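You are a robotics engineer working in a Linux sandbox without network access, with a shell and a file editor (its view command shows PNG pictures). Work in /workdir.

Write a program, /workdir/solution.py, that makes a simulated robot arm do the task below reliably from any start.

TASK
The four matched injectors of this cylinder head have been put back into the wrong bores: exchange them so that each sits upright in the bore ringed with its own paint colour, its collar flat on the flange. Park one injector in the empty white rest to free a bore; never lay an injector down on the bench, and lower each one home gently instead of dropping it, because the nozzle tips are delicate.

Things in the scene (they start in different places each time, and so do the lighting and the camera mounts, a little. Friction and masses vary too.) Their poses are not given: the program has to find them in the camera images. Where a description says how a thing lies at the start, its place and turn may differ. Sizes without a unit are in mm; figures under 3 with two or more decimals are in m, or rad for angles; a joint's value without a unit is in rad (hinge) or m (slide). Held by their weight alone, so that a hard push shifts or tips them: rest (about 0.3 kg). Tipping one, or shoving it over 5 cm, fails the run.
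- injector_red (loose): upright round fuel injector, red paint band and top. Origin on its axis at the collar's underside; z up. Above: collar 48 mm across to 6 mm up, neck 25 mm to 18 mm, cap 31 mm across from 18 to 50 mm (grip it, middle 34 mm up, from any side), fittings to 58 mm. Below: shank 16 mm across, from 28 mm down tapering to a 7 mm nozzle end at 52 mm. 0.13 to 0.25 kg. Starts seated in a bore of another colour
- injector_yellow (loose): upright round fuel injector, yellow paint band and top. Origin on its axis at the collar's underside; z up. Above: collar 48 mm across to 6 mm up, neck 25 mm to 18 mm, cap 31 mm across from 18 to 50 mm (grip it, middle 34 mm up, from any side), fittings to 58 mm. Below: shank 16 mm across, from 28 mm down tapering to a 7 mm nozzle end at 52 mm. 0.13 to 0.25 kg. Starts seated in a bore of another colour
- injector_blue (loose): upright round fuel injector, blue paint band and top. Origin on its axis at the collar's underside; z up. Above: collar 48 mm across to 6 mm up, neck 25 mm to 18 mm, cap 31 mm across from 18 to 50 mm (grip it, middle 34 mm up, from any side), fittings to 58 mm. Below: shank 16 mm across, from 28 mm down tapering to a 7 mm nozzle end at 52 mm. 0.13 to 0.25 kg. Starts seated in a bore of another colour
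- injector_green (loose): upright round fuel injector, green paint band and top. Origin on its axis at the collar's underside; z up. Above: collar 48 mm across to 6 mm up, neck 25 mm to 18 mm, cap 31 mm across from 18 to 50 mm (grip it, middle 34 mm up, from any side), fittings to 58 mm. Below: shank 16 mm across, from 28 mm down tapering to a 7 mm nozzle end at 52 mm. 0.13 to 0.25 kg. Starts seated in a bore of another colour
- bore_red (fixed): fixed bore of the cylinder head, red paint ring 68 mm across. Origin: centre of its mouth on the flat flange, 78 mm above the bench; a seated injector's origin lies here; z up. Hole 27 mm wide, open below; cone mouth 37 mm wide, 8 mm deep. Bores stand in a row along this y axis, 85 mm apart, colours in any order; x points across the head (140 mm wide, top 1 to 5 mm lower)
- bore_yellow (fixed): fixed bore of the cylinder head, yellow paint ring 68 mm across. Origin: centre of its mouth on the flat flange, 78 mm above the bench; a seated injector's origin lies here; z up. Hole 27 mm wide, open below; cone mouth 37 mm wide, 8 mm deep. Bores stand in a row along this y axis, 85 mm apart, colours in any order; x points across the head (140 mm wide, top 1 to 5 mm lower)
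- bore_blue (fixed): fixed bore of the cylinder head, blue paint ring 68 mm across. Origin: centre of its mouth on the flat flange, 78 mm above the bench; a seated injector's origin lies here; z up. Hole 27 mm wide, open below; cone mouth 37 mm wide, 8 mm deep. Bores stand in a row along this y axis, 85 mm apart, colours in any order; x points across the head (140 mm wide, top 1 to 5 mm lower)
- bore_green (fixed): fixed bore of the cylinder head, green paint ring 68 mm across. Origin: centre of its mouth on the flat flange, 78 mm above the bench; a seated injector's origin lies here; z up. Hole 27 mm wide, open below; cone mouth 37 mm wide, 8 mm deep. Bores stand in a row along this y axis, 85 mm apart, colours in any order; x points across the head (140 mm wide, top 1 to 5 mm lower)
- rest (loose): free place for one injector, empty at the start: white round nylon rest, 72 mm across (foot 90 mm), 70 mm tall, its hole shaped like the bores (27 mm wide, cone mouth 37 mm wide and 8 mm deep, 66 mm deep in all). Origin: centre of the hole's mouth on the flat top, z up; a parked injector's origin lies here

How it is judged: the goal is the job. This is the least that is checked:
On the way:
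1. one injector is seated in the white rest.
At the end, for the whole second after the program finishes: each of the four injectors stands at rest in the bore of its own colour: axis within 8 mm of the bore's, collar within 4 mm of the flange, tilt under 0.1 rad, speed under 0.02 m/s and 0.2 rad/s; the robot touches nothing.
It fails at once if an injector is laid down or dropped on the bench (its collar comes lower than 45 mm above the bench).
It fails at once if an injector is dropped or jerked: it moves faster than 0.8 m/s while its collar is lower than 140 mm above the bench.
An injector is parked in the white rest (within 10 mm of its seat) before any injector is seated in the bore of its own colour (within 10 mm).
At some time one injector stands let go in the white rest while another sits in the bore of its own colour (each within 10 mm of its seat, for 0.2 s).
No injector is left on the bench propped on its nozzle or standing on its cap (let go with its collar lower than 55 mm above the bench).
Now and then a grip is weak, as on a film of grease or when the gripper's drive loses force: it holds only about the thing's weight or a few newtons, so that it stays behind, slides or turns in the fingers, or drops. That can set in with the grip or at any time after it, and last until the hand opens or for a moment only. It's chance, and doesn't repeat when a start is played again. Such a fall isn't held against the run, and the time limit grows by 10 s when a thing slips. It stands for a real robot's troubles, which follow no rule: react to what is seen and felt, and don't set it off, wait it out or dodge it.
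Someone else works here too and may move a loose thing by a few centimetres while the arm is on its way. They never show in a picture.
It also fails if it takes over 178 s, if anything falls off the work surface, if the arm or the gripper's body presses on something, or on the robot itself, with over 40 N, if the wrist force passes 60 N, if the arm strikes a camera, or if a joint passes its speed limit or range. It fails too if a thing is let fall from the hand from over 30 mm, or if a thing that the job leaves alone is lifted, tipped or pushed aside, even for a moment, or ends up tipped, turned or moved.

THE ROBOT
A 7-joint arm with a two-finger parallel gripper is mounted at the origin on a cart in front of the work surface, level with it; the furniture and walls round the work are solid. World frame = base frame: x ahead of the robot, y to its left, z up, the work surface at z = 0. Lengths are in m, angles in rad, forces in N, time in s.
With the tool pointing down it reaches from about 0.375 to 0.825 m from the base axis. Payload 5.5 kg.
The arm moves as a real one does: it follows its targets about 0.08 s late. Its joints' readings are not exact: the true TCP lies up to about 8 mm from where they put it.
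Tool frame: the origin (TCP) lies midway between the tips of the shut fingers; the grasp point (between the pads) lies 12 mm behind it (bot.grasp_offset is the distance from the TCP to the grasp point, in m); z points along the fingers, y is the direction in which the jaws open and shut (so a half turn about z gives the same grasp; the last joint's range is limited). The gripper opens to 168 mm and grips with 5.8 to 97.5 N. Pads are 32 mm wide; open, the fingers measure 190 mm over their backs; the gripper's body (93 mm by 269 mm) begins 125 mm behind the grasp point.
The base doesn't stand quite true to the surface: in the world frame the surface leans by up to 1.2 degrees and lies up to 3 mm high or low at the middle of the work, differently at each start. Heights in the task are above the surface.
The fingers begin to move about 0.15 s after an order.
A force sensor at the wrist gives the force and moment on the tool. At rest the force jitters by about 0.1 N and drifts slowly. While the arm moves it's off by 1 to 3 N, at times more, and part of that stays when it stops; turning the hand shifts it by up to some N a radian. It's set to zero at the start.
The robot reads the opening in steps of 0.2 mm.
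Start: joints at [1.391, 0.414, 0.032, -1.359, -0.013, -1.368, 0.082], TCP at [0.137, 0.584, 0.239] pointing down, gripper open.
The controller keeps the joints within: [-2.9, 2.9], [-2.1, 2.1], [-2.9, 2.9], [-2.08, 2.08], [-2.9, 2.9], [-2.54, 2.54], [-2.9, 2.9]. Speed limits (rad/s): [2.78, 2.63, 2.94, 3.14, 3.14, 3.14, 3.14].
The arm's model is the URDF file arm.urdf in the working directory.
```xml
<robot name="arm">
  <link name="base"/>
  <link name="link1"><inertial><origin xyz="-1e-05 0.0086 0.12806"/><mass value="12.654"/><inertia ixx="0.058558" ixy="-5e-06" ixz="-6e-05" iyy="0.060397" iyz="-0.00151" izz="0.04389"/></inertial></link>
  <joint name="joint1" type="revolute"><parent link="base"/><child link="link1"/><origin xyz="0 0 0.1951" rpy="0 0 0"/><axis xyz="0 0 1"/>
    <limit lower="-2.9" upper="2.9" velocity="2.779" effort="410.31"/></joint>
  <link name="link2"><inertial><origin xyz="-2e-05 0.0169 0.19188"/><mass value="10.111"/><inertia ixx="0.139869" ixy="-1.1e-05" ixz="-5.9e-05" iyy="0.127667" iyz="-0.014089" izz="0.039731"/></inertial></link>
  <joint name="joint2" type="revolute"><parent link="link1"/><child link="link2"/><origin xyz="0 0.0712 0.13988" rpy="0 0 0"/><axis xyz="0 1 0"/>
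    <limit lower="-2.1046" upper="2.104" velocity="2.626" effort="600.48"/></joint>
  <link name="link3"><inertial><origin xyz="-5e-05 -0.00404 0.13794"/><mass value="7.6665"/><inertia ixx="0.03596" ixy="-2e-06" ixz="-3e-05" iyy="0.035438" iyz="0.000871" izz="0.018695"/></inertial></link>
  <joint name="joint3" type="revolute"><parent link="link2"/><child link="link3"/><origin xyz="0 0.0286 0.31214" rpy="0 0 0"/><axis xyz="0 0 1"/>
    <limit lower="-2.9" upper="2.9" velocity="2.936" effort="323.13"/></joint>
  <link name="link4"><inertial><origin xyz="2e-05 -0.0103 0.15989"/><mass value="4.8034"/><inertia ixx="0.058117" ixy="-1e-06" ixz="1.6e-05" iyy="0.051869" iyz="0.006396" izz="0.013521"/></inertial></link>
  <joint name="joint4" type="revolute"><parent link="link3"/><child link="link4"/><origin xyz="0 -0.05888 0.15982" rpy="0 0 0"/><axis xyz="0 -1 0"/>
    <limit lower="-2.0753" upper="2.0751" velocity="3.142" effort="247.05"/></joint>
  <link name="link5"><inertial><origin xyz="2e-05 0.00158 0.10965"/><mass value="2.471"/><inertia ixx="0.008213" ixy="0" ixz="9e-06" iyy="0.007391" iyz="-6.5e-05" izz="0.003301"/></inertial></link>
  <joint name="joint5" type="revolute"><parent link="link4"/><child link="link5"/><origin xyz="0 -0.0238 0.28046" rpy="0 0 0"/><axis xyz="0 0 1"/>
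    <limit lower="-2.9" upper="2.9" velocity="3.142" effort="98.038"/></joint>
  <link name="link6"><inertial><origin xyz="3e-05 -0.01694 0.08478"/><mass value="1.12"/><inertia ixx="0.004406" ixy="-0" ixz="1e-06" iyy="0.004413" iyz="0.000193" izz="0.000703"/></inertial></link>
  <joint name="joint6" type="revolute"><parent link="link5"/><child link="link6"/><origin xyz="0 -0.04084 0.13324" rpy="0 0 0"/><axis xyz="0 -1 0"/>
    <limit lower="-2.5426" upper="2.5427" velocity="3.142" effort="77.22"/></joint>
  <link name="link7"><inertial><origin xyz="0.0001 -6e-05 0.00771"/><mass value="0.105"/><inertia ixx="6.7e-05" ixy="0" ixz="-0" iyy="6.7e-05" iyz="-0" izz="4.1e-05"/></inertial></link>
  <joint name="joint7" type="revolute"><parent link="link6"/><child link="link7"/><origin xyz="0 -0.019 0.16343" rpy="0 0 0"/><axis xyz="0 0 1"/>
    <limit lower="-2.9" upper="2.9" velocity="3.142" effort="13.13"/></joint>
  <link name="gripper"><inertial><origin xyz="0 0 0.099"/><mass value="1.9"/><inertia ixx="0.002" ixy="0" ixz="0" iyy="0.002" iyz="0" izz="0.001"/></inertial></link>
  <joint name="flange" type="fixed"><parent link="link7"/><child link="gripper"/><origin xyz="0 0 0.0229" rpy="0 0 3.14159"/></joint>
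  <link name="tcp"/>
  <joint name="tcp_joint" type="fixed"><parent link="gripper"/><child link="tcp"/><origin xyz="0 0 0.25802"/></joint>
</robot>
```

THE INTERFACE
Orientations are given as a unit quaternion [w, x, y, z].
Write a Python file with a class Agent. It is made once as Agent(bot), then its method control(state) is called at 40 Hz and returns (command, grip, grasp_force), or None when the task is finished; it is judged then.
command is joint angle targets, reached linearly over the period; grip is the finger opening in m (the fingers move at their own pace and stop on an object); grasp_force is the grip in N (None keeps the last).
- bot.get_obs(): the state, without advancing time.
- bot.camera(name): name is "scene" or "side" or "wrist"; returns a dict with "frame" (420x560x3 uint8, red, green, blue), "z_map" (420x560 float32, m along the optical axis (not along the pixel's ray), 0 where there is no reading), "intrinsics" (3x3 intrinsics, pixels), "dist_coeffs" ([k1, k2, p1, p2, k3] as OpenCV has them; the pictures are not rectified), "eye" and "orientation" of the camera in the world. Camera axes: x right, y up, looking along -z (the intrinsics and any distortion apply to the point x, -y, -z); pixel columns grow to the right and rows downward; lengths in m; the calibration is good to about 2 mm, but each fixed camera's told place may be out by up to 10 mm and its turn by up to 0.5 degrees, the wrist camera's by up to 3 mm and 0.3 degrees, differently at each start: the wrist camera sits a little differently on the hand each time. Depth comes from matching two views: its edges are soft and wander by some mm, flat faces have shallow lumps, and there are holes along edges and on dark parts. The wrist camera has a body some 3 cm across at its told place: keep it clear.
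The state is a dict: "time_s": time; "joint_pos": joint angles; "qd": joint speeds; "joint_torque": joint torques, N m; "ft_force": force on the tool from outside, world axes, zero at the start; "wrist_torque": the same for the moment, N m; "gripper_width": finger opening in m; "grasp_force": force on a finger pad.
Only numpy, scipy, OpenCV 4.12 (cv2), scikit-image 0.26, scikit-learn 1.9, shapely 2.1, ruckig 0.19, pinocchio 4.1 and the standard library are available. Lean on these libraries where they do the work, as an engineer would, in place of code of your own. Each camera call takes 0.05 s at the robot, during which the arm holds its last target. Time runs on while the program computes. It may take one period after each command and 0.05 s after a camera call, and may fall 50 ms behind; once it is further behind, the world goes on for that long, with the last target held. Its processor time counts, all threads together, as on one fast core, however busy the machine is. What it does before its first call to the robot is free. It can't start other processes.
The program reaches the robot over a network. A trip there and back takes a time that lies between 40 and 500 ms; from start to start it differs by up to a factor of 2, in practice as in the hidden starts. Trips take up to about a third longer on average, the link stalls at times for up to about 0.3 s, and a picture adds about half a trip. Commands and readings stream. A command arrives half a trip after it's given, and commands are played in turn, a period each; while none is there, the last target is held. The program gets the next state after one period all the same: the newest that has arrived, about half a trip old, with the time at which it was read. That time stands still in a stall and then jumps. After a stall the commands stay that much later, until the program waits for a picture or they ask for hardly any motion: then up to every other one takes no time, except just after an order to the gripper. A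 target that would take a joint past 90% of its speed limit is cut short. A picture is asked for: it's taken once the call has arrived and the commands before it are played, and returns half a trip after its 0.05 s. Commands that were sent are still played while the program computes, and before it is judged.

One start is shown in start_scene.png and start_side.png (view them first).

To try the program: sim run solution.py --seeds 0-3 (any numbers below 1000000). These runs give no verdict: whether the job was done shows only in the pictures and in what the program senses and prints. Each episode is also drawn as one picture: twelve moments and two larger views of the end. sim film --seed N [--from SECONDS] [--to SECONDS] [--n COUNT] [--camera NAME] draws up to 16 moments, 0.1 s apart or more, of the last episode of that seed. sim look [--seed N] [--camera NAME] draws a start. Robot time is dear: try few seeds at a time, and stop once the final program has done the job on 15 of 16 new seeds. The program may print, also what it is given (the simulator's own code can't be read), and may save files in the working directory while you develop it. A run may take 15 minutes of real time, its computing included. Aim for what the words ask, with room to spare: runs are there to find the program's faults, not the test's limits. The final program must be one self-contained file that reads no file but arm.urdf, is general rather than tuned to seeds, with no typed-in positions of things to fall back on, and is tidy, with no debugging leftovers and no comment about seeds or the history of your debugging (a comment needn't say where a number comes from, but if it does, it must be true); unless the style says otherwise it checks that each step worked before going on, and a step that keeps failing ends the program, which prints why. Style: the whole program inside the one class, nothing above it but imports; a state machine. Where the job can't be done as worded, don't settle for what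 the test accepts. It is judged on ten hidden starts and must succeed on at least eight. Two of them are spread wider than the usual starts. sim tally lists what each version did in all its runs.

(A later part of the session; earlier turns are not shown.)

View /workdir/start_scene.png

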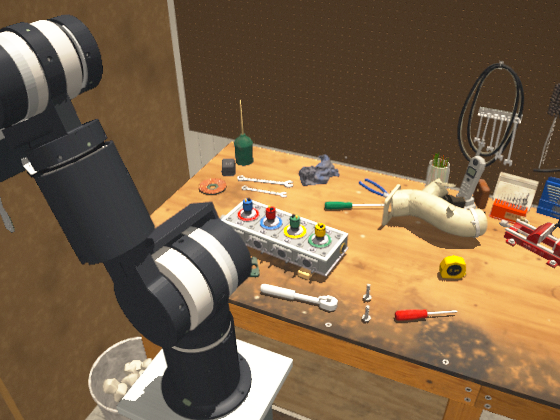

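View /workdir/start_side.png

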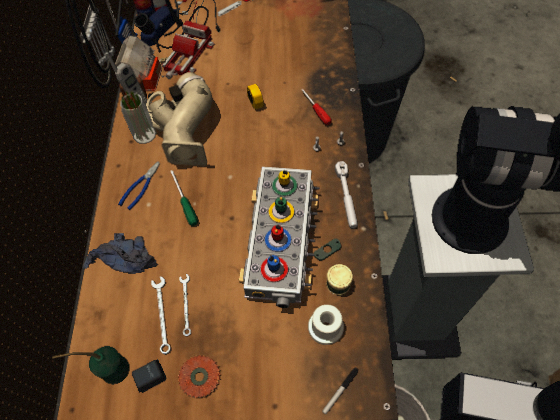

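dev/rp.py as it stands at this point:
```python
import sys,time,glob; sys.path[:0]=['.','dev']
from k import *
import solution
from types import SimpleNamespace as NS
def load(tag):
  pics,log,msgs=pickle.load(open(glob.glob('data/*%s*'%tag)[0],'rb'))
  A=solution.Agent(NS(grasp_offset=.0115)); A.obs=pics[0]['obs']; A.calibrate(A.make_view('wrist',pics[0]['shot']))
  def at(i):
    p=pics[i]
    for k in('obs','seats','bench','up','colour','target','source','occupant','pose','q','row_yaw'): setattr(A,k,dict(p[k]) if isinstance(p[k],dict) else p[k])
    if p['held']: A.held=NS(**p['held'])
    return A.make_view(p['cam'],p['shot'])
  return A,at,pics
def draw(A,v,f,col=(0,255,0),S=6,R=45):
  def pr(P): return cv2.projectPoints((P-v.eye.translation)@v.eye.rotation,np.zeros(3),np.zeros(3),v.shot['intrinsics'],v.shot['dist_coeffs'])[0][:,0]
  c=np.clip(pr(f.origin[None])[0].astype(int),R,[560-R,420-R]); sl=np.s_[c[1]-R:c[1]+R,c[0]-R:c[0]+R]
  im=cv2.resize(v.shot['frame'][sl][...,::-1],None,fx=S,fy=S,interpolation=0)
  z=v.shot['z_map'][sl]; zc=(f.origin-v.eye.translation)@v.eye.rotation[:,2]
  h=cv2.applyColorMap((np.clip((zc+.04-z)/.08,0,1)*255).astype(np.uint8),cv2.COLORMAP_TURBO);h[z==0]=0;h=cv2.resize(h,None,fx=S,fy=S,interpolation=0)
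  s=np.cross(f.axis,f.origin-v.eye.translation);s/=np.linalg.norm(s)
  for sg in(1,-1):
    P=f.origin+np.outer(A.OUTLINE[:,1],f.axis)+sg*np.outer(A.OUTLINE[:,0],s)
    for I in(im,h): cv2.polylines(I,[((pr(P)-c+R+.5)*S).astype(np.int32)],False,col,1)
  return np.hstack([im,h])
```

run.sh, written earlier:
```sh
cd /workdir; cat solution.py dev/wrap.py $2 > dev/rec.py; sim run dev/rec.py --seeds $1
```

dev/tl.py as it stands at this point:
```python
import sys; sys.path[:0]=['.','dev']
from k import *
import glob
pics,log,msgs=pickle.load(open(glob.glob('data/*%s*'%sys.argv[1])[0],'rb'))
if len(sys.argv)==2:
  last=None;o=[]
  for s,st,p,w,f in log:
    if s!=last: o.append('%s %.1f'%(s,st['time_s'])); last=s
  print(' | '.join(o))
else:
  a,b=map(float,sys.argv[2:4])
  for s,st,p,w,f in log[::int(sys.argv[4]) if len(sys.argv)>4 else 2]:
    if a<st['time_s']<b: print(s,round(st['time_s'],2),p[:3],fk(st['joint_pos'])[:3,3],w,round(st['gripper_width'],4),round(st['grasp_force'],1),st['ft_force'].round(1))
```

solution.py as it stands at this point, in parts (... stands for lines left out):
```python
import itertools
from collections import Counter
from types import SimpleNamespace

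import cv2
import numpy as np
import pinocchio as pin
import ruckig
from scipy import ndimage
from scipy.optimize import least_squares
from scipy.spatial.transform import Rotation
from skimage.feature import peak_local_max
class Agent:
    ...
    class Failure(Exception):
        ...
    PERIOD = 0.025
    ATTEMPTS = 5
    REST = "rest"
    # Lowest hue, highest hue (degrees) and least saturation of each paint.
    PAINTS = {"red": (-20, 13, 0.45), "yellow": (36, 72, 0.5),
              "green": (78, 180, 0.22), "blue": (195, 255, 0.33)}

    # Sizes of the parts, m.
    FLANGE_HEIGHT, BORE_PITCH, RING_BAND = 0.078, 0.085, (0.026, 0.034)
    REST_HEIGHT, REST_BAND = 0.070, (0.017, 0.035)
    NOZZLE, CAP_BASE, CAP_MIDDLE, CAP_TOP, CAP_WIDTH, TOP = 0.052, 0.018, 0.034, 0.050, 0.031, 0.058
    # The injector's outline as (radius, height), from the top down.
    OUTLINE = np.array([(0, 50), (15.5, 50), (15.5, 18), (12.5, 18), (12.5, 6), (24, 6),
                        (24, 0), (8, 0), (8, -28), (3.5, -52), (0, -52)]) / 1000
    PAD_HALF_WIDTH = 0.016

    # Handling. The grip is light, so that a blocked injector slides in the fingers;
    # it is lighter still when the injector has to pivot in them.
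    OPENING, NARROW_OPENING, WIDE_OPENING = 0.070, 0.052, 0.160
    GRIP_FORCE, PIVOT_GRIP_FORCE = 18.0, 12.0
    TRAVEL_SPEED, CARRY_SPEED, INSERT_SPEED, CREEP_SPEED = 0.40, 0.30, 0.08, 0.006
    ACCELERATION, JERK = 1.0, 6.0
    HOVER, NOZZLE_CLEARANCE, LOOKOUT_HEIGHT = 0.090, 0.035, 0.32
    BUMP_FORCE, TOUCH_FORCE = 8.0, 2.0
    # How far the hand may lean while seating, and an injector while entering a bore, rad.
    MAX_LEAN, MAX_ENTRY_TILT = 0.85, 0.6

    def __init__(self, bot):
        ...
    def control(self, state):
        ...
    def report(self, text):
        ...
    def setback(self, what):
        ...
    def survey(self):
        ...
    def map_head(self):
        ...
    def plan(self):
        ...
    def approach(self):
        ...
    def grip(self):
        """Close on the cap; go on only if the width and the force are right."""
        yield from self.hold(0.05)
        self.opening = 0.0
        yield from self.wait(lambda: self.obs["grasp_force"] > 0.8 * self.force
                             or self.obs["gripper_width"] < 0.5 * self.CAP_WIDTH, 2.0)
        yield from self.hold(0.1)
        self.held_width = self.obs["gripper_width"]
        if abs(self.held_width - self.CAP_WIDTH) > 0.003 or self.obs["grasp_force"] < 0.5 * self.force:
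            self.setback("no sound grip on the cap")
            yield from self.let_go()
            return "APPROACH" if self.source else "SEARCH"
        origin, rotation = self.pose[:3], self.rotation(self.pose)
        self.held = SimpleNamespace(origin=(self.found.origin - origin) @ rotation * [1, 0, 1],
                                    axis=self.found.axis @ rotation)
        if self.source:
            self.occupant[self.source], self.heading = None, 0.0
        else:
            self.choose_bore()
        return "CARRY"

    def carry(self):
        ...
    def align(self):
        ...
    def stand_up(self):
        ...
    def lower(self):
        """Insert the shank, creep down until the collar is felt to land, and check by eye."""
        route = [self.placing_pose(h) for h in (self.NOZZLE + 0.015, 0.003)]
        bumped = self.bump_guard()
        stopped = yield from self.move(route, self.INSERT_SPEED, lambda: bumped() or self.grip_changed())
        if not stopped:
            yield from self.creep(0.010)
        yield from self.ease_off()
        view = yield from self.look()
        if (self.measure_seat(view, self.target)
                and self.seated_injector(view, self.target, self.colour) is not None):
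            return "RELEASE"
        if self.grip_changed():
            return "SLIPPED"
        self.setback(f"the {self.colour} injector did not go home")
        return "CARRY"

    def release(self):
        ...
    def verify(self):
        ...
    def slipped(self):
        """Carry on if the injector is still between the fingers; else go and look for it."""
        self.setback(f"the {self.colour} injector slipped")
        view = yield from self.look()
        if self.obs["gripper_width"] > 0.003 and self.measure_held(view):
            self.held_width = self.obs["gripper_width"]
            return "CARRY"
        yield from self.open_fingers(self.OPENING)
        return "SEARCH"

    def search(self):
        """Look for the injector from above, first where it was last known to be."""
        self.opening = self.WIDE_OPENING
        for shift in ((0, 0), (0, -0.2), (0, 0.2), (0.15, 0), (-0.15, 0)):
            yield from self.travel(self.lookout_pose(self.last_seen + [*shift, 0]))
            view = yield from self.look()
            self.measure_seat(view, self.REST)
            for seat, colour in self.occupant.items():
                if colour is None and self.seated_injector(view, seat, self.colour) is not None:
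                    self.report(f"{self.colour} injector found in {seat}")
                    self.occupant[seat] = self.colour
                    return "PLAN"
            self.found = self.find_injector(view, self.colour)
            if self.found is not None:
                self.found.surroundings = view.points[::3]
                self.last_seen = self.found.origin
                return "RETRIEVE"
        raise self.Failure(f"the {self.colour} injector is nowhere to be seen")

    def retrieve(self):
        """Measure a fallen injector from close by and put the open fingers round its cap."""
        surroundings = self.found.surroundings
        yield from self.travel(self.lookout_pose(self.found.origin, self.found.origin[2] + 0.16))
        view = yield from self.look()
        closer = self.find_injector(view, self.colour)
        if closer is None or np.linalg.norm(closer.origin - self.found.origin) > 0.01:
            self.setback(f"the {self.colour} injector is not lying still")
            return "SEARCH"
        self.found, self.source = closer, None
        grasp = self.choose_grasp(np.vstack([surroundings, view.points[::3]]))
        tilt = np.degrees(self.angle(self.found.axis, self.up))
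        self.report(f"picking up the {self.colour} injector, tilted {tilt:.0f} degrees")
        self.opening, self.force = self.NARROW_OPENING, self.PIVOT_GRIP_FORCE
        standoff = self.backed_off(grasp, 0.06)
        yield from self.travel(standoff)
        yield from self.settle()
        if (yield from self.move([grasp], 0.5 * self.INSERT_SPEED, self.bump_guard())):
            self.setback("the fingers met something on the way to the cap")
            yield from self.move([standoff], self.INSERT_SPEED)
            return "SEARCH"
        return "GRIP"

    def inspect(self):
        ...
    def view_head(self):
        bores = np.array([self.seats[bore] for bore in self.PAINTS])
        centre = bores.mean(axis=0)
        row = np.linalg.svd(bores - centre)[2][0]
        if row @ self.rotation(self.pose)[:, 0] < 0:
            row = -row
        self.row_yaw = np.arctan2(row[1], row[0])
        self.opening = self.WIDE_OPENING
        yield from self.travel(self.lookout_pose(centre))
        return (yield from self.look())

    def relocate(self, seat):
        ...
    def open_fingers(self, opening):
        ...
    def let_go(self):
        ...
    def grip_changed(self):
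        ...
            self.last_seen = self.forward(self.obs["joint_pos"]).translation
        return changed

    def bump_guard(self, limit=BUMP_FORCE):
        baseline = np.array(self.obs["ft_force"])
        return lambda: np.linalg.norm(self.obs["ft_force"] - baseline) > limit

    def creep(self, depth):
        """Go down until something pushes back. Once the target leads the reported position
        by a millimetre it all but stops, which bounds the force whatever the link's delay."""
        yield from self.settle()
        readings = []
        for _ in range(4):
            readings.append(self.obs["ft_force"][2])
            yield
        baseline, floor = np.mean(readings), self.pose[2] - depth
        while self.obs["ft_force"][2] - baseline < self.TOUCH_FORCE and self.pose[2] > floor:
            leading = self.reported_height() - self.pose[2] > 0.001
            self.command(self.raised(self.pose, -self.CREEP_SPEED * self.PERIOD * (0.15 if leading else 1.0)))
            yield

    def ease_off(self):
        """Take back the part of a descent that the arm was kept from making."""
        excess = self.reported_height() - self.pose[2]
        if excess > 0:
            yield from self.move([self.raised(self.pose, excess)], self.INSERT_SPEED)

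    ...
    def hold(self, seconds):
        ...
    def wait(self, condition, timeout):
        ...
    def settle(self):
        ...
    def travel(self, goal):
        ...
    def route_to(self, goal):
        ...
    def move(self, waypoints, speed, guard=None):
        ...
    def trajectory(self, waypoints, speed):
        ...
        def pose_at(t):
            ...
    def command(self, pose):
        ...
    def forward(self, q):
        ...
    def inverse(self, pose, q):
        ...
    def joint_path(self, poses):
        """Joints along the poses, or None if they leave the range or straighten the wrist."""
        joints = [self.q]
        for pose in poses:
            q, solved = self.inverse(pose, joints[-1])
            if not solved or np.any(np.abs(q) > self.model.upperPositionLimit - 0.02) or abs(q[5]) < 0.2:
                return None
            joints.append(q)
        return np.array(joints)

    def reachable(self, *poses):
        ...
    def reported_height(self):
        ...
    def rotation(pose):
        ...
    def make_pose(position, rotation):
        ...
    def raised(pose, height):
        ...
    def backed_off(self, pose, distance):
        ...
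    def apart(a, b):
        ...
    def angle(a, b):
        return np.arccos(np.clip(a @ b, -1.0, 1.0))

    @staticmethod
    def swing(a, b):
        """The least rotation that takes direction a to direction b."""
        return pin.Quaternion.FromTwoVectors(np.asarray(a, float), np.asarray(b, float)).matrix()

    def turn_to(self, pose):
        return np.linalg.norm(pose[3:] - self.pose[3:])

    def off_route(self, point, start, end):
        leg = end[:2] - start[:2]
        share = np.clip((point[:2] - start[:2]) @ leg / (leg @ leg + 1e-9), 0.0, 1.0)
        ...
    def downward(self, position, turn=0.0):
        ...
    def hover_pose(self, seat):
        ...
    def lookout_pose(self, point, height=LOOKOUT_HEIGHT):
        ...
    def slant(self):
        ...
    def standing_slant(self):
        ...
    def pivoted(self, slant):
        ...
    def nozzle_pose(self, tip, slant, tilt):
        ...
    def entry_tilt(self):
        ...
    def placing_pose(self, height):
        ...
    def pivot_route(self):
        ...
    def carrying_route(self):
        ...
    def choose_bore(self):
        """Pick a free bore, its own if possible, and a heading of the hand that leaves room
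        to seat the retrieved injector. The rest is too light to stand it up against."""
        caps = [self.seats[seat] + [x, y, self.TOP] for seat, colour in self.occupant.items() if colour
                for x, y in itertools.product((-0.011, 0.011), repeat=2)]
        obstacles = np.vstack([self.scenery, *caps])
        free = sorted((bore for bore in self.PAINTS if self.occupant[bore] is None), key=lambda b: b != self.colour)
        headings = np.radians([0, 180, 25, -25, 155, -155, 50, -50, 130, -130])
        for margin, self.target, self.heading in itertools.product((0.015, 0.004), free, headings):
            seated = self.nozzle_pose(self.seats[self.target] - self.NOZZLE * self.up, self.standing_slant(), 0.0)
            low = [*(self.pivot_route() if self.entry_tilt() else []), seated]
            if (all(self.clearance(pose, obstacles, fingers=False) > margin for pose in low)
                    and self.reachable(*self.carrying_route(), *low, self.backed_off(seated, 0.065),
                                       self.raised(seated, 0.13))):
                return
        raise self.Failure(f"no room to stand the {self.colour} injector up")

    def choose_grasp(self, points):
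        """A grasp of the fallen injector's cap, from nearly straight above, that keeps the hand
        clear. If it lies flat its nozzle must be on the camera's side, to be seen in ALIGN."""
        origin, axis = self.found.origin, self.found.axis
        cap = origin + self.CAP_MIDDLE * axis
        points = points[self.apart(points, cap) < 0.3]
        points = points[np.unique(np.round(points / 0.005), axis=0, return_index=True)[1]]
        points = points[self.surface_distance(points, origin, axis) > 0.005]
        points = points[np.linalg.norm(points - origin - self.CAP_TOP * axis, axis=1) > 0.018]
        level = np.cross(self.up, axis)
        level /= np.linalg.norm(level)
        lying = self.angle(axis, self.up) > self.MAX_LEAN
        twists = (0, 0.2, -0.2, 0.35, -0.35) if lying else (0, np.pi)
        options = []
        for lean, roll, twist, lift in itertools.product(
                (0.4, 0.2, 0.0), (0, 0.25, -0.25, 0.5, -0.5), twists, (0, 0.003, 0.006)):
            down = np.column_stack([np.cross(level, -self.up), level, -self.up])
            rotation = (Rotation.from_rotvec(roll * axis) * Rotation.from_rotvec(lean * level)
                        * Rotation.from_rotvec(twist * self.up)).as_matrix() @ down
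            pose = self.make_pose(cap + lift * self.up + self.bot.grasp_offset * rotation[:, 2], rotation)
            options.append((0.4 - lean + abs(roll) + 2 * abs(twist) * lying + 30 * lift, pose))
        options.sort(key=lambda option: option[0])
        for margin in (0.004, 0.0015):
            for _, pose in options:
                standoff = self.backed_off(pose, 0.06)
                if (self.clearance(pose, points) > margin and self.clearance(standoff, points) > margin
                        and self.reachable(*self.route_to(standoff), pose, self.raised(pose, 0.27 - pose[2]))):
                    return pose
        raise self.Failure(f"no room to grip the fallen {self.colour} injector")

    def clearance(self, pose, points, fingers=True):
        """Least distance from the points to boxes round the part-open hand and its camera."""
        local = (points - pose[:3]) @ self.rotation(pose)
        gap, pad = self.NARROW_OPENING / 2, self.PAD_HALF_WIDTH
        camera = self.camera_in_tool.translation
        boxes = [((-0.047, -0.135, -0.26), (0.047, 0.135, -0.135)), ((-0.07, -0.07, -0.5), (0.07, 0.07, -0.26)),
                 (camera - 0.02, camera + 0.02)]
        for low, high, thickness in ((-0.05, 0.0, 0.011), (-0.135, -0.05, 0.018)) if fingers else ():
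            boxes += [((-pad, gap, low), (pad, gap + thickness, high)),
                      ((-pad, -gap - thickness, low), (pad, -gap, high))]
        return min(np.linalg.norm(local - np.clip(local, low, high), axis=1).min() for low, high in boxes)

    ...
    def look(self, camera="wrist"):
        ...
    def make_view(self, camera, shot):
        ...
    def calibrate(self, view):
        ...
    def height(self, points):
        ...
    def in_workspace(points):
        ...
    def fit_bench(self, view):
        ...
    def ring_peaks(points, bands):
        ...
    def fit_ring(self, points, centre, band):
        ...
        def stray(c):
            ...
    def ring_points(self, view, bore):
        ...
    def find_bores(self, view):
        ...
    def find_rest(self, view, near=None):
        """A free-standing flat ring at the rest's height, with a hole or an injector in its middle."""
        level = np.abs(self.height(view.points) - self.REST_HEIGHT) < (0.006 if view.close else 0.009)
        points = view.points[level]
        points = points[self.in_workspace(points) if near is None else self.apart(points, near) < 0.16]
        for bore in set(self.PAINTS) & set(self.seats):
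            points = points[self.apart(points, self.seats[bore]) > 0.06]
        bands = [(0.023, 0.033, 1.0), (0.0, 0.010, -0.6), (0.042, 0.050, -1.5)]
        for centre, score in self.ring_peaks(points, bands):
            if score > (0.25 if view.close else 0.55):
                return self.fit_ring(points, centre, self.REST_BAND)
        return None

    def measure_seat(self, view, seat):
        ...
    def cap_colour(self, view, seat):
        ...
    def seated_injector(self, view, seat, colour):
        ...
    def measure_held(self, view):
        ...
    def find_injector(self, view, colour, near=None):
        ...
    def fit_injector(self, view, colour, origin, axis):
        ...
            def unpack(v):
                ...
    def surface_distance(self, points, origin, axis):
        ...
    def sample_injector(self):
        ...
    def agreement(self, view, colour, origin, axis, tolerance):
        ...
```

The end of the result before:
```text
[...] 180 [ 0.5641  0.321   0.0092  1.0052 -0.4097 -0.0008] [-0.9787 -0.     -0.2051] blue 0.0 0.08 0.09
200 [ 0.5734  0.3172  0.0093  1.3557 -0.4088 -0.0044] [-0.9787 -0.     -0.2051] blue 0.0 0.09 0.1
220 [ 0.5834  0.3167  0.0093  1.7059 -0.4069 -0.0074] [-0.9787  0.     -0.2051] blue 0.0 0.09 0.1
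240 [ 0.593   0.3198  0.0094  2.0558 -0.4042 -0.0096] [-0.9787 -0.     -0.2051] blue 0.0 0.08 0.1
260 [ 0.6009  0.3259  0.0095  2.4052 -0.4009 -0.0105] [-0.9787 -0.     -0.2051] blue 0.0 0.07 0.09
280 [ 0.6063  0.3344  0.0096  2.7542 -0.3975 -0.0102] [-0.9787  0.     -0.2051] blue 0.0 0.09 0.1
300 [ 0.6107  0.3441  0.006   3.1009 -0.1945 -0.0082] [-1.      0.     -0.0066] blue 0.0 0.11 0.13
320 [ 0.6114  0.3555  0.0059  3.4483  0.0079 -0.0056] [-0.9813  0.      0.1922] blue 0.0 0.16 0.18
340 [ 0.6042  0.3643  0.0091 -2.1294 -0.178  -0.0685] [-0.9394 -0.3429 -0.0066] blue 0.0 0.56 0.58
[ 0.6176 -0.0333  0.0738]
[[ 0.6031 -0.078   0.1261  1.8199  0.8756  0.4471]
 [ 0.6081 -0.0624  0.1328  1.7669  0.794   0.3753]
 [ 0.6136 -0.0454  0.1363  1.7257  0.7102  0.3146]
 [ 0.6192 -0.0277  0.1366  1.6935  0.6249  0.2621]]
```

```bash
cd /workdir; python3 - <<'E'
s=open('solution.py').read()
i=s.index("        origin, rotation = self.pose[:3], self.rotation(self.pose)"); j=s.index("        if self.source:\n",i)
s=s[:i]+'''        rotation, between_pads = self.rotation(self.pose), np.array([1, 0, 1])
        cap = (self.found.origin + self.CAP_MIDDLE * self.found.axis - self.pose[:3]) @ rotation * between_pads
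        axis = self.found.axis @ rotation * between_pads
        axis /= np.linalg.norm(axis)
        self.held = SimpleNamespace(origin=cap - self.CAP_MIDDLE * axis, axis=axis)
'''+s[j:]
open('solution.py','w').write(s)
E
time bash dev/run.sh 3 dev/drop.py
```

```text
seed 3: stopped at 172.22 s: the program stopped with an error, or used up its computing time (172.22 s, 1.78 s of it while the program computed)
  peaks (forces smoothed over 0.04 s; joint_speed as a share of its limit): {'wrist_N': 14.46, 'joint_speed': 0.6}; upsets: ['rest was moved 25 mm at 10.8 s']
  printed:
    Traceback (most recent call last):
      File "/workdir/dev/rec.py", line 1001, in control
        r=super().control(st)
      File "/workdir/dev/rec.py", line 992, in control
        pickle.dump((s.pics,s.log,s.msgs),open(s.id,'wb')); print(s.id, 'shift',s.camera_shift.round(4))
        ~~~~~~~~~~~^^^^^^^^^^^^^^^^^^^^^^^^^^^^^^^^^^^^^^^
    OSError: [Errno 27] File too large
    [  5.0 s] bores hold red: blue, yellow: green, green: yellow, blue: red
    [  5.1 s] red injector: blue -> rest
    DROP 10.3417 [ 0.592  0.071  0.183  1.61  -0.008 -0.006]
    [ 10.9 s] the red injector slipped
    [ 16.6 s] picking up the red injector, tilted 101 degrees
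    [ 28.7 s] the red injector has to be stood up
    [ 39.5 s] red injector seated in blue, 1.7 mm off centre
    [ 39.6 s] red injector: blue -> rest
    [ 52.9 s] red injector seated in rest, 0.4 mm off centre
    [ 52.9 s] blue injector: red -> blue
    DROP 58.4083 [ 0.62  -0.097  0.183  1.61  -0.008 -0.006]
    [ 59.0 s] the blue injector slipped
    [ 68.5 s] picking up the blue injector, tilted 100 degrees
    [ 76.7 s] the blue injector has to be stood up
    [ 88.0 s] blue injector seated in blue, 2.1 mm off centre
    [ 88.0 s] red injector: rest -> red
    DROP 93.8667 [ 0.54   0.218  0.241  1.61  -0.008 -0.006]
    [ 94.7 s] the red injector slipped
    [100.1 s] picking up the red injector, tilted 100 degrees
    [108.4 s] the red injector has to be stood up
    [119.8 s] red injector seated in red, 1.6 mm off centre
    [119.8 s] yellow injector: green -> rest
    [133.3 s] yellow injector seated in rest, 0.9 mm off centre
    [133.3 s] green injector: yellow -> green
    [146.7 s] green injector seated in green, 0.5 mm off centre
    [146.7 s] yellow injector: rest -> yellow
    [152.6 s] the yellow injector slipped
    [155.6 s] yellow injector found in rest
    [155.6 s] yellow injector: rest -> yellow
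    [170.0 s] yellow injector seated in yellow, 1.5 mm off centre
    [172.1 s] all four injectors are seated in their own bores
seed 3 drawn, picture: /workdir/pics/film_6_3.png
1 run

real	6m41.909s
user	0m0.032s
sys	0m0.012s
```

```bash
cd /workdir; ls -la data; sim film --seed 3 --from 58 --to 88 --n 16 --camera side; sim film --seed 3 --from 76 --to 86 --n 12 --camera wrist
```

```text
total 224812
drwxr-xr-x 2 agent agent     4096 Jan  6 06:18 .
drwxr-xr-x 5 agent agent     4096 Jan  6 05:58 ..
-rw-r--r-- 1 agent agent  4941165 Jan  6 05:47 p0.pkl
-rw-r--r-- 1 agent agent 28572494 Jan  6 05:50 p1.pkl
-rw-r--r-- 1 agent agent 44511324 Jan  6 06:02 r_215374_690.pkl
-rw-r--r-- 1 agent agent 53116373 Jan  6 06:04 r_215460_946.pkl
-rw-r--r-- 1 agent agent 31939653 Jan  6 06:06 r_215609_671.pkl
-rw-r--r-- 1 agent agent 67108864 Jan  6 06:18 r_216325_259.pkl
picture: /workdir/pics/part_1_3.png
picture: /workdir/pics/part_2_3.png
```

View /workdir/pics/part_1_3.png

View /workdir/pics/part_2_3.png

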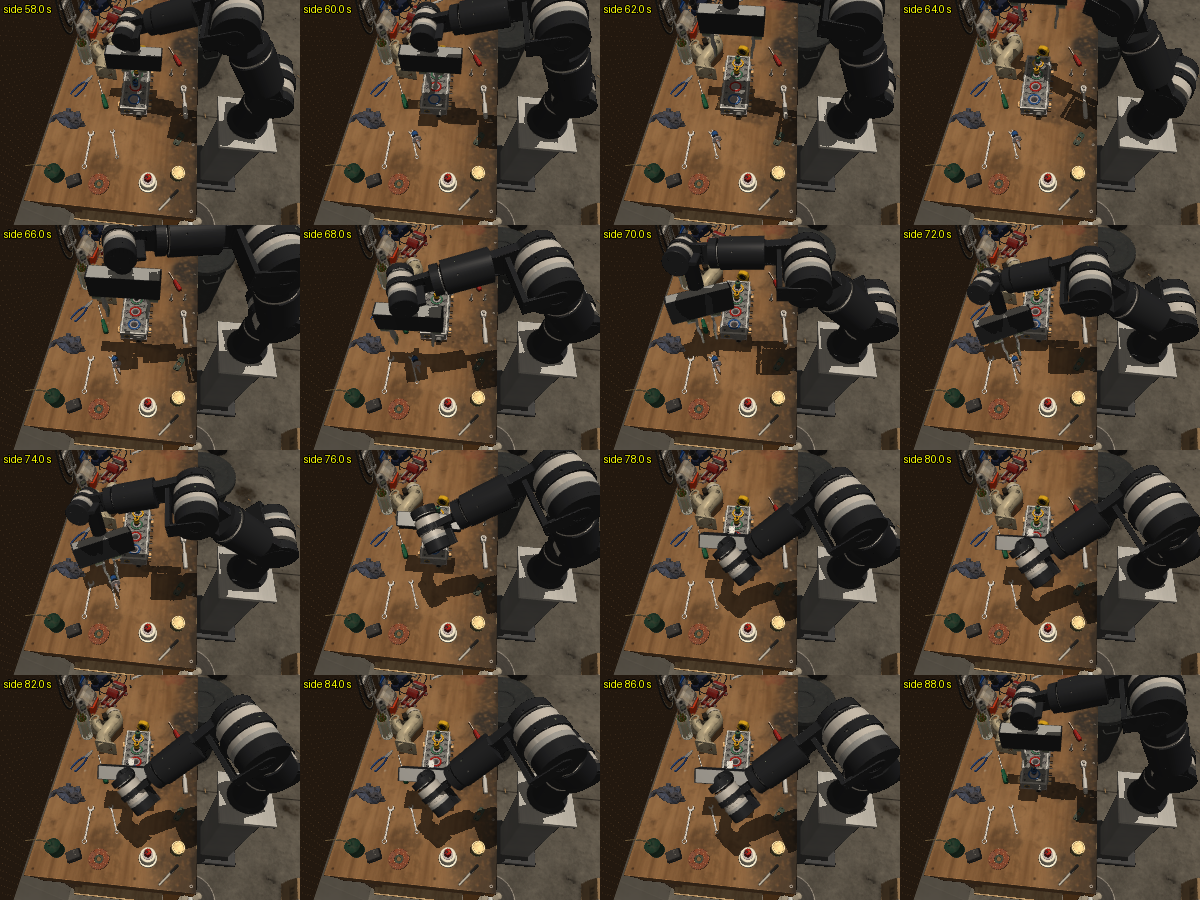

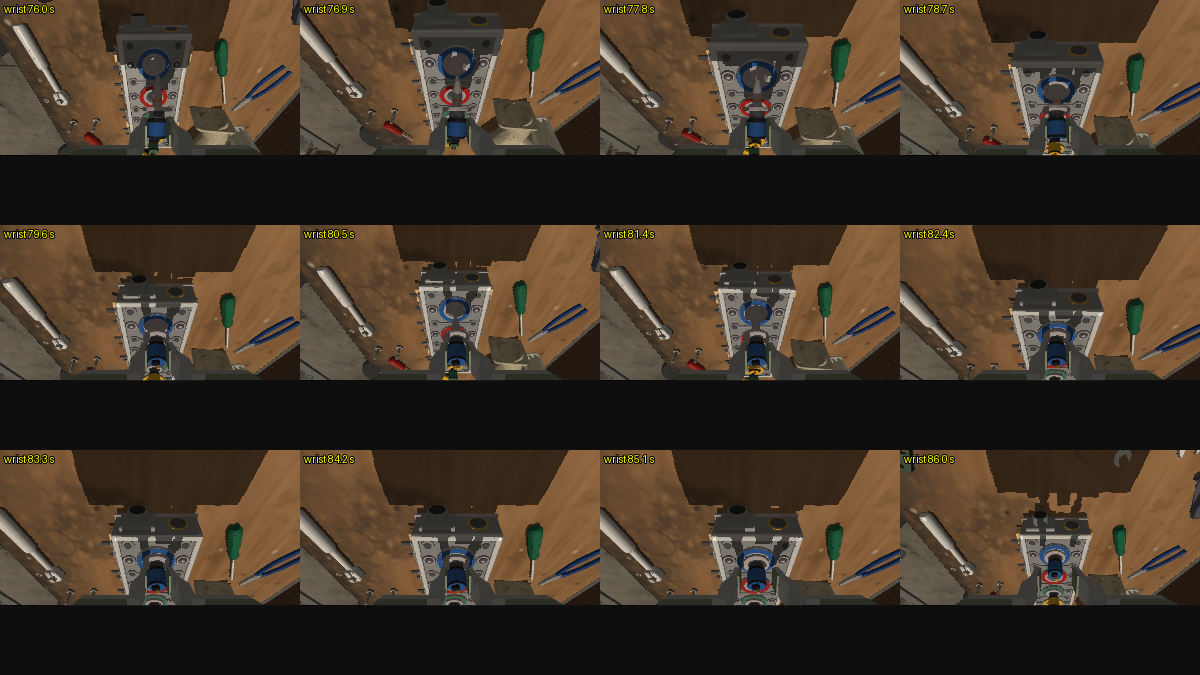

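```bash
cd /workdir; rm data/r_216325*; python3 - <<'E'
s=open('solution.py').read()
def rep(a,b):
    global s
    assert s.count(a)==1,a
    s=s.replace(a,b)
def between(a,b,new):
    global s
    i=s.index(a); j=s.index(b,i); s=s[:i]+new+s[j:]
between('        """Insert the shank, creep','        yield from self.ease_off()','''        """Insert the shank, creep down until the collar is felt to land, and check by eye.
        The fingertips pass the height of a seated injector's top slowly: should the injector
        fall in ahead of them, they would shut and come down on it."""
        bumped = self.bump_guard()

        def upset():
            return bumped() or self.grip_changed()
        seated = self.placing_pose(0.0)
        fingertips = seated[2] - self.seats[self.target][2]
        slow_from, slow_to = (max(h - fingertips, 0.003) for h in (self.TOP + 0.004, self.CAP_TOP - 0.004))
        entry = [self.placing_pose(self.NOZZLE + 0.015), self.placing_pose(slow_from)]
        stopped = ((yield from self.move(entry, self.INSERT_SPEED, upset))
                   or (yield from self.creep(seated[2] + slow_to, 0.003, upset))
                   or (yield from self.move([self.placing_pose(0.003)], self.INSERT_SPEED, upset)))
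        if not stopped:
            yield from self.touch_down(seated[2] - 0.007)
''')
between("    def creep(self","    def ease_off",'''    def creep(self, floor, lead, guard):
        """Go down to a height, all but stopping whenever the target is `lead` below the reported
        position. That bounds a contact's force whatever the link's delay. True if the guard stopped it."""
        while self.pose[2] > floor:
            if guard():
                return True
            waiting = self.reported_height() - self.pose[2] > lead
            self.command(self.raised(self.pose, -self.PERIOD * (0.001 if waiting else 6.0 * lead)))
            yield
        return False

    def touch_down(self, floor):
        yield from self.settle()
        readings = []
        for _ in range(4):
            readings.append(self.obs["ft_force"][2])
            yield
        limit = np.mean(readings) + self.TOUCH_FORCE
        yield from self.creep(floor, 0.001, lambda: self.obs["ft_force"][2] > limit)

''')
rep("TRAVEL_SPEED, CARRY_SPEED, INSERT_SPEED, CREEP_SPEED = 0.40, 0.30, 0.08, 0.006","TRAVEL_SPEED, CARRY_SPEED, INSERT_SPEED = 0.40, 0.30, 0.08")
rep('''self.obs["grasp_force"] > 0.8 * self.force
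                             or self.obs["gripper_width"] < 0.5 * self.CAP_WIDTH, 2.0)''','''self.obs["grasp_force"] > 1.0
                             or self.obs["gripper_width"] < 0.5 * self.CAP_WIDTH, 2.0)''')
rep('''        if self.obs["gripper_width"] > 0.003 and self.measure_held(view):
            self.held_width = self.obs["gripper_width"]
            return "CARRY"
        yield from self.open_fingers(self.OPENING)
        return "SEARCH"
''','''        if self.obs["gripper_width"] < 0.003:
            return "SEARCH"
        if not self.measure_held(view):
            return "SLIPPED"
        self.held_width = self.obs["gripper_width"]
        return "CARRY"
''')
rep('''        self.opening = self.WIDE_OPENING
        for shift in ((0, 0), (0, -0.2), (0, 0.2), (0.15, 0), (-0.15, 0)):
''','''        self.opening = self.WIDE_OPENING
        ahead = np.copysign(0.22, self.seats[self.target][1] - self.last_seen[1])
        for shift in ((0, 0), (0, ahead), (0, -ahead), (0.15, 0), (-0.15, 0), (0, 2 * ahead), (0, -2 * ahead)):
''')
rep('''        for bore in set(self.PAINTS) & set(self.seats):
            points = points[self.apart(points, self.seats[bore]) > 0.06]
        bands = [(0.023, 0.033, 1.0), (0.0, 0.010, -0.6), (0.042, 0.050, -1.5)]
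''','''        if set(self.PAINTS) <= set(self.seats):
            centre, row = self.row()
            local = (points[:, :2] - centre[:2]) @ np.array([[row[0], -row[1]], [row[1], row[0]]])
            points = points[np.any(np.abs(local) > self.HEAD_HALF_SIZE, axis=1)]
        bands = [(0.023, 0.033, 1.0), (0.0, 0.010, -1.0), (0.042, 0.050, -1.5)]
''')
rep('''        bores = np.array([self.seats[bore] for bore in self.PAINTS])
        centre = bores.mean(axis=0)
        row = np.linalg.svd(bores - centre)[2][0]
        if row''','''        centre, row = self.row()
        if row''')
rep('''    def turn_to(self, pose):''','''    def row(self):
        """Middle and direction of the row of bores."""
        bores = np.array([self.seats[bore] for bore in self.PAINTS])
        return bores.mean(axis=0), np.linalg.svd(bores - bores.mean(axis=0))[2][0]

    def turn_to(self, pose):''')
rep('''    REST_HEIGHT, REST_BAND''','''    HEAD_HALF_SIZE = (0.188, 0.076)             # along and across the row, with a margin
    REST_HEIGHT, REST_BAND''')
rep('''        lying = self.angle(axis, self.up) > self.MAX_LEAN
''','''        tilt = self.angle(axis, self.up)
        lying = tilt > self.MAX_LEAN
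''')
rep("(0.4 - lean + abs(roll)","(abs(min(tilt, 0.4) - lean) + abs(roll)")
open('solution.py','w').write(s)
w=open('dev/wrap.py').read()
w=w.replace("pickle.dump((s.pics,s.log,s.msgs),open(s.id,'wb'));","pickle.dump(([],s.log,s.msgs),open(s.id,'wb')); [pickle.dump(s.pics[i:i+25],open(s.id.replace('data/r_','data/c%03d_'%i),'wb')) for i in range(0,len(s.pics),25)];")
open('dev/wrap.py','w').write(w)
k=open('dev/k.py').read()+'''
import glob
def rec(tag):
    pics,log,msgs=pickle.load(open(glob.glob('data/r_%s*'%tag)[0],'rb'))
    for f in sorted(glob.glob('data/c*_%s*'%tag)): pics+=pickle.load(open(f,'rb'))
    return pics,log,msgs
'''
open('dev/k.py','w').write(k)
for f,a in(('tl','sys.argv[1]'),('pv','sys.argv[1]'),('rp','tag')):
    t=open(f'dev/{f}.py').read().replace("pickle.load(open(glob.glob('data/*%s*'%"+a+")[0],'rb'))",f"rec({a})"); open(f'dev/{f}.py','w').write(t)
E
python3 dev/tl.py 215374 10.2 10.6 4
cat > dev/t3.py <<'E'
from rp import *
A,at,pics=load('215460')
v=at(2); A.fit_bench(v); A.seats.update(A.find_bores(v)); v=at(3);v=at(2); A.seats=dict(pics[3]['seats']);A.bench=pics[3]['bench'];A.up=pics[3]['up']
c,row=A.row(); P=v.points[(np.abs(A.height(v.points)-.072)<.008)&(A.apart(v.points,c)<.22)]; L=(P[:,:2]-c[:2])@np.array([[row[0],-row[1]],[row[1],row[0]]]); print('head',np.percentile(L,[.2,99.8],axis=0))
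for z in(.01,.09,.18,.25,.32):
  ok=[r for r in np.arange(.3,.9,.005) if A.reachable(A.downward(np.array([r*.9,r*.436,z])))]; print(z,min(ok),max(ok))
A.scenery=v.points[np.all([A.apart(v.points,p)>.05 for p in A.seats.values()],axis=0)][::12]
A.occupant={'red':'blue','yellow':None,'green':None,'blue':'red','rest':'yellow'}; A.colour='green'
P=v.points[::3]; P=P[(A.apart(P,A.seats['yellow'])>.028)&(A.apart(P,A.seats['green'])>.028)|(A.height(P)<.08)]
rng=np.random.default_rng(0); p0,q0=A.pose,A.q; res=Counter=__import__('collections').Counter(); n=0
while n<120:
  top=n%3==0
  xy=c[:2]+rng.uniform(-1,1,2)*([.07,.18] if top else [.2,.3]); h=rng.uniform(0,6.28); ax=np.array([np.cos(h)*.983,np.sin(h)*.983,-.18])
  o=np.array([*xy,A.bench@[*xy,1]+.0235+.077*top])
  if (A.surface_distance(P[A.apart(P,o)<.08],o,ax)<.002).sum()>6: continue
  near=P[A.apart(P,o+.02*ax)<.02]
  if len(near)==0 or abs(np.median(A.height(near))-.075*top)>.008: continue
  n+=1; A.pose,A.q=p0,q0; A.found=NS(origin=o,axis=ax)
  try:
    g=A.choose_grasp(P)
    for p in np.linspace(A.pose,g,30): A.command(p)
    R=A.rotation(g); a=ax@R*[1,0,1]; a/=np.linalg.norm(a); A.held=NS(origin=(o+.034*ax-g[:3])@R*[1,0,1]-.034*a,axis=a)
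    A.choose_bore(); res[top,'ok']+=1
  except A.Failure as e:
    res[top,str(e)]+=1; print(top,((o+.034*ax)[:2]-c[:2])@np.array([[row[0],-row[1]],[row[1],row[0]]]),round(np.hypot(*xy),3),np.degrees(h).round(),e)
print(res)
E
python3 dev/t3.py
```

```text
CARRY 10.22 [0.5659 0.2274 0.1817] [0.5725 0.1341 0.1836] 0.0 0.0306 18.0 [ 0.  -1.1 -1.7]
CARRY 10.32 [0.5639 0.2574 0.1817] [0.5703 0.1654 0.1836] 0.0 0.0306 18.0 [ 0.3 -0.3 -2.6]
CARRY 10.42 [0.5619 0.2873 0.1817] [0.568  0.1963 0.1836] 0.0 0.0306 18.0 [-0.6 -0.2 -1.6]
CARRY 10.52 [0.5599 0.3165 0.1817] [0.5658 0.2266 0.1836] 0.0 0.0306 18.0 [ 0.5  0.4 -2.2]
head [[-0.1806 -0.0726]
 [ 0.1902  0.0747]]
0.01 0.4400000000000001 0.8650000000000004
0.09 0.4100000000000001 0.8500000000000005
0.18 0.35500000000000004 0.8250000000000004
0.25 0.3 0.7950000000000004
0.32 0.3 0.7600000000000005
False [-0.2124 -0.0246] 0.664 19.0 no room to grip the fallen green injector
False [ 0.2014 -0.0069] 0.59 346.0 no room to grip the fallen green injector
False [-0.2919 -0.1279] 0.787 349.0 no room to grip the fallen green injector
False [ 0.1981 -0.0496] 0.624 16.0 no room to grip the fallen green injector
False [-0.2074  0.0366] 0.603 357.0 no room to grip the fallen green injector
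False [-0.2963 -0.0881] 0.755 355.0 no room to grip the fallen green injector
False [-0.0167 -0.0939] 0.667 7.0 no room to grip the fallen green injector
False [-0.2028 -0.0293] 0.667 26.0 no room to grip the fallen green injector
True [-0.0919 -0.0806] 0.674 27.0 no room to grip the fallen green injector
False [-0.2992 -0.1339] 0.796 348.0 no room to grip the fallen green injector
True [-0.1063 -0.0627] 0.656 356.0 no room to grip the fallen green injector
False [-0.2789 -0.0815] 0.744 13.0 no room to grip the fallen green injector
False [-0.2127  0.0248] 0.617 4.0 no room to grip the fallen green injector
False [-0.2121  0.039 ] 0.611 25.0 no room to grip the fallen green injector
False [-0.1751 -0.0825] 0.722 66.0 no room to grip the fallen green injector
False [-0.2112  0.0424] 0.601 6.0 no room to grip the fallen green injector
False [-0.2013  0.0218] 0.679 169.0 no room to grip the fallen green injector
False [-0.0207 -0.0813] 0.685 282.0 no room to grip the fallen green injector
False [-0.2158 -0.0191] 0.658 9.0 no room to grip the fallen green injector
False [ 0.2093 -0.0109] 0.59 8.0 no room to grip the fallen green injector
False [-0.1998  0.0149] 0.684 182.0 no room to grip the fallen green injector
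False [ 0.1984 -0.0266] 0.668 204.0 no room to grip the fallen green injector
False [ 0.2021 -0.0469] 0.622 17.0 no room to grip the fallen green injector
Counter({(False, 'ok'): 59, (True, 'ok'): 38, (False, 'no room to grip the fallen green injector'): 21, (True, 'no room to grip the fallen green injector'): 2})
```

```bash
cd /workdir; python3 - <<'E'
s=open('solution.py').read()
def rep(a,b):
    global s
    assert s.count(a)==1,a
    s=s.replace(a,b)
rep("self.model.upperPositionLimit - 0.02","self.model.upperPositionLimit - 0.008")
rep("HEAD_HALF_SIZE = (0.188, 0.076)","HEAD_HALF_SIZE = (0.190, 0.076)")
rep("OPENING, NARROW_OPENING, WIDE_OPENING = 0.070, 0.052, 0.160","OPENING, NARROW_OPENING, TIGHT_OPENING, WIDE_OPENING = 0.070, 0.052, 0.040, 0.160")
rep('''        for margin in (0.004, 0.0015):
            for _, pose in options:
                standoff = self.backed_off(pose, 0.06)
                if (self.clearance(pose, points) > margin and self.clearance(standoff, points) > margin
                        and self.reachable(*self.route_to(standoff), pose, self.raised(pose, 0.27 - pose[2]))):
                    return pose
''','''        for margin, opening in ((0.004, self.NARROW_OPENING), (0.0015, self.TIGHT_OPENING)):
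            for _, pose in options:
                standoff = self.backed_off(pose, 0.06)
                if (all(self.clearance(p, points, opening) > margin for p in (pose, standoff))
                        and self.reachable(*self.route_to(standoff), pose, self.raised(pose, 0.26 - pose[2]))):
                    return pose, opening
''')
rep('''        """A grasp of the fallen injector's cap, from nearly straight above, that keeps the hand
        clear. If it lies flat its nozzle must be on the camera's side, to be seen in ALIGN."""''','''        """Pose and opening that take the fallen injector's cap from nearly straight above with the
        hand clear. If it lies flat its nozzle must be on the camera's side, to be seen in ALIGN."""''')
rep("        grasp = self.choose_grasp(","        grasp, self.opening = self.choose_grasp(")
rep("self.opening, self.force = self.NARROW_OPENING, self.PIVOT_GRIP_FORCE","self.force = self.PIVOT_GRIP_FORCE")
rep("self.clearance(pose, obstacles, fingers=False)","self.clearance(pose, obstacles)")
rep("def clearance(self, pose, points, fingers=True):","def clearance(self, pose, points, opening=None):")
rep('''boxes round the part-open hand and its camera."""''','''boxes round the hand, its camera and,
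        if an opening is given, its fingers."""''')
rep("        gap, pad = self.NARROW_OPENING / 2, self.PAD_HALF_WIDTH\n","")
rep('''        for low, high, thickness in ((-0.05, 0.0, 0.011), (-0.135, -0.05, 0.018)) if fingers else ():
            boxes += [((-pad, gap, low), (pad, gap + thickness, high)),
                      ((-pad, -gap - thickness, low), (pad, -gap, high))]
''','''        if opening is not None:
            gap, pad = opening / 2, self.PAD_HALF_WIDTH
            for low, high, thickness in ((-0.05, 0.0, 0.011), (-0.135, -0.05, 0.018)):
                boxes += [((-pad, gap, low), (pad, gap + thickness, high)),
                          ((-pad, -gap - thickness, low), (pad, -gap, high))]
''')
open('solution.py','w').write(s)
E
sed -i 's/g=A.choose_grasp(P)/g=A.choose_grasp(P)[0]/' dev/t3.py; python3 dev/t3.py | tail -1; bash dev/run.sh 4-7
```

```text
Counter({(False, 'ok'): 64, (True, 'ok'): 39, (False, 'no room to grip the fallen green injector'): 16, (True, 'no room to grip the fallen green injector'): 1})
seed 4: ran (112.12 s, 0.72 s of it while the program computed)
  peaks (forces smoothed over 0.04 s; joint_speed as a share of its limit): {'wrist_N': 11.77, 'joint_speed': 0.35}
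  printed:
    [  5.3 s] bores hold red: green, yellow: blue, green: red, blue: yellow
    [  5.3 s] red injector: green -> rest
    [ 21.6 s] red injector seated in rest, 0.5 mm off centre
    [ 21.6 s] green injector: red -> green
    [ 38.5 s] green injector seated in green, 0.5 mm off centre
    [ 38.5 s] red injector: rest -> red
    [ 56.3 s] red injector seated in red, 0.7 mm off centre
    [ 56.3 s] yellow injector: blue -> rest
    [ 72.8 s] yellow injector seated in rest, 0.9 mm off centre
    [ 72.8 s] blue injector: yellow -> blue
    [ 89.9 s] blue injector seated in blue, 1.0 mm off centre
    [ 90.0 s] yellow injector: rest -> yellow
    [108.3 s] yellow injector seated in yellow, 0.8 mm off centre
    [110.5 s] all four injectors are seated in their own bores
    data/r_216942_281.pkl shift [-0.0005 -0.0017  0.    ]
seed 5: ran (105.04 s, 0.76 s of it while the program computed)
  peaks (forces smoothed over 0.04 s; joint_speed as a share of its limit): {'wrist_N': 11.89, 'joint_speed': 0.31}
  printed:
    [  4.8 s] bores hold red: green, yellow: blue, green: red, blue: yellow
    [  4.8 s] green injector: red -> rest
    [ 19.4 s] green injector seated in rest, 1.0 mm off centre
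    [ 19.5 s] red injector: green -> red
    [ 33.6 s] red injector seated in red, 0.9 mm off centre
    [ 33.6 s] green injector: rest -> green
    [ 48.5 s] green injector seated in green, 1.3 mm off centre
    [ 48.6 s] blue injector: yellow -> rest
    [ 52.8 s] the blue injector slipped
    [ 55.2 s] blue injector found in yellow
    [ 55.3 s] blue injector: yellow -> rest
    [ 70.6 s] blue injector seated in rest, 0.6 mm off centre
    [ 70.6 s] yellow injector: blue -> yellow
    [ 85.3 s] yellow injector seated in yellow, 1.0 mm off centre
    [ 85.3 s] blue injector: rest -> blue
    [101.3 s] blue injector seated in blue, 0.7 mm off centre
    [103.5 s] all four injectors are seated in their own bores
    data/r_216949_839.pkl shift [-0.0018 -0.0023  0.    ]
seed 6: ran (111.67 s, 0.75 s of it while the program computed)
  peaks (forces smoothed over 0.04 s; joint_speed as a share of its limit): {'wrist_N': 13.67, 'joint_speed': 0.34}
  printed:
    scipy/optimize/_lsq/common.py:113: RuntimeWarning: invalid value encountered in divide
      p_norm = norm(suf / denom)
    scipy/optimize/_lsq/common.py:115: RuntimeWarning: invalid value encountered in divide
      phi_prime = -np.sum(suf ** 2 / denom**3) / p_norm
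    [  5.3 s] bores hold red: blue, yellow: green, green: yellow, blue: red
    [  5.4 s] green injector: yellow -> rest
    [ 23.1 s] green injector seated in rest, 0.9 mm off centre
    [ 23.1 s] yellow injector: green -> yellow
    [ 40.4 s] yellow injector seated in yellow, 1.1 mm off centre
    [ 40.5 s] green injector: rest -> green
    [ 57.4 s] green injector seated in green, 1.9 mm off centre
    [ 57.4 s] red injector: blue -> rest
    [ 74.0 s] red injector seated in rest, 0.7 mm off centre
    [ 74.0 s] blue injector: red -> blue
    [ 90.1 s] blue injector seated in blue, 0.5 mm off centre
    [ 90.1 s] red injector: rest -> red
    [108.2 s] red injector seated in red, 1.1 mm off centre
    [110.0 s] all four injectors are seated in their own bores
    data/r_216941_840.pkl shift [ 0.0002 -0.0024  0.    ]
seed 7: ran (108.18 s, 0.65 s of it while the program computed)
  peaks (forces smoothed over 0.04 s; joint_speed as a share of its limit): {'wrist_N': 16.85, 'joint_speed': 0.36}
  printed:
    [  4.7 s] bores hold red: blue, yellow: green, green: yellow, blue: red
    [  4.8 s] red injector: blue -> rest
    [ 20.0 s] red injector seated in rest, 1.1 mm off centre
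    [ 20.0 s] blue injector: red -> blue
    [ 35.8 s] blue injector seated in blue, 0.7 mm off centre
    [ 35.9 s] red injector: rest -> red
    [ 51.8 s] red injector seated in red, 1.0 mm off centre
    [ 51.9 s] green injector: yellow -> rest
    [ 56.6 s] the green injector slipped
    [ 58.9 s] green injector found in yellow
    [ 58.9 s] green injector: yellow -> rest
    [ 74.2 s] green injector seated in rest, 0.2 mm off centre
    [ 74.2 s] yellow injector: green -> yellow
    [ 88.9 s] yellow injector seated in yellow, 1.1 mm off centre
    [ 89.0 s] green injector: rest -> green
    [104.8 s] green injector seated in green, 0.7 mm off centre
    [106.6 s] all four injectors are seated in their own bores
    data/r_216970_977.pkl shift [ 0.0002 -0.0009  0.    ]
seed 4 drawn, picture: /workdir/pics/film_10_4.png
seed 5 drawn, picture: /workdir/pics/film_10_5.png
seed 6 drawn, picture: /workdir/pics/film_10_6.png
seed 7 drawn, picture: /workdir/pics/film_10_7.png
4 run
```

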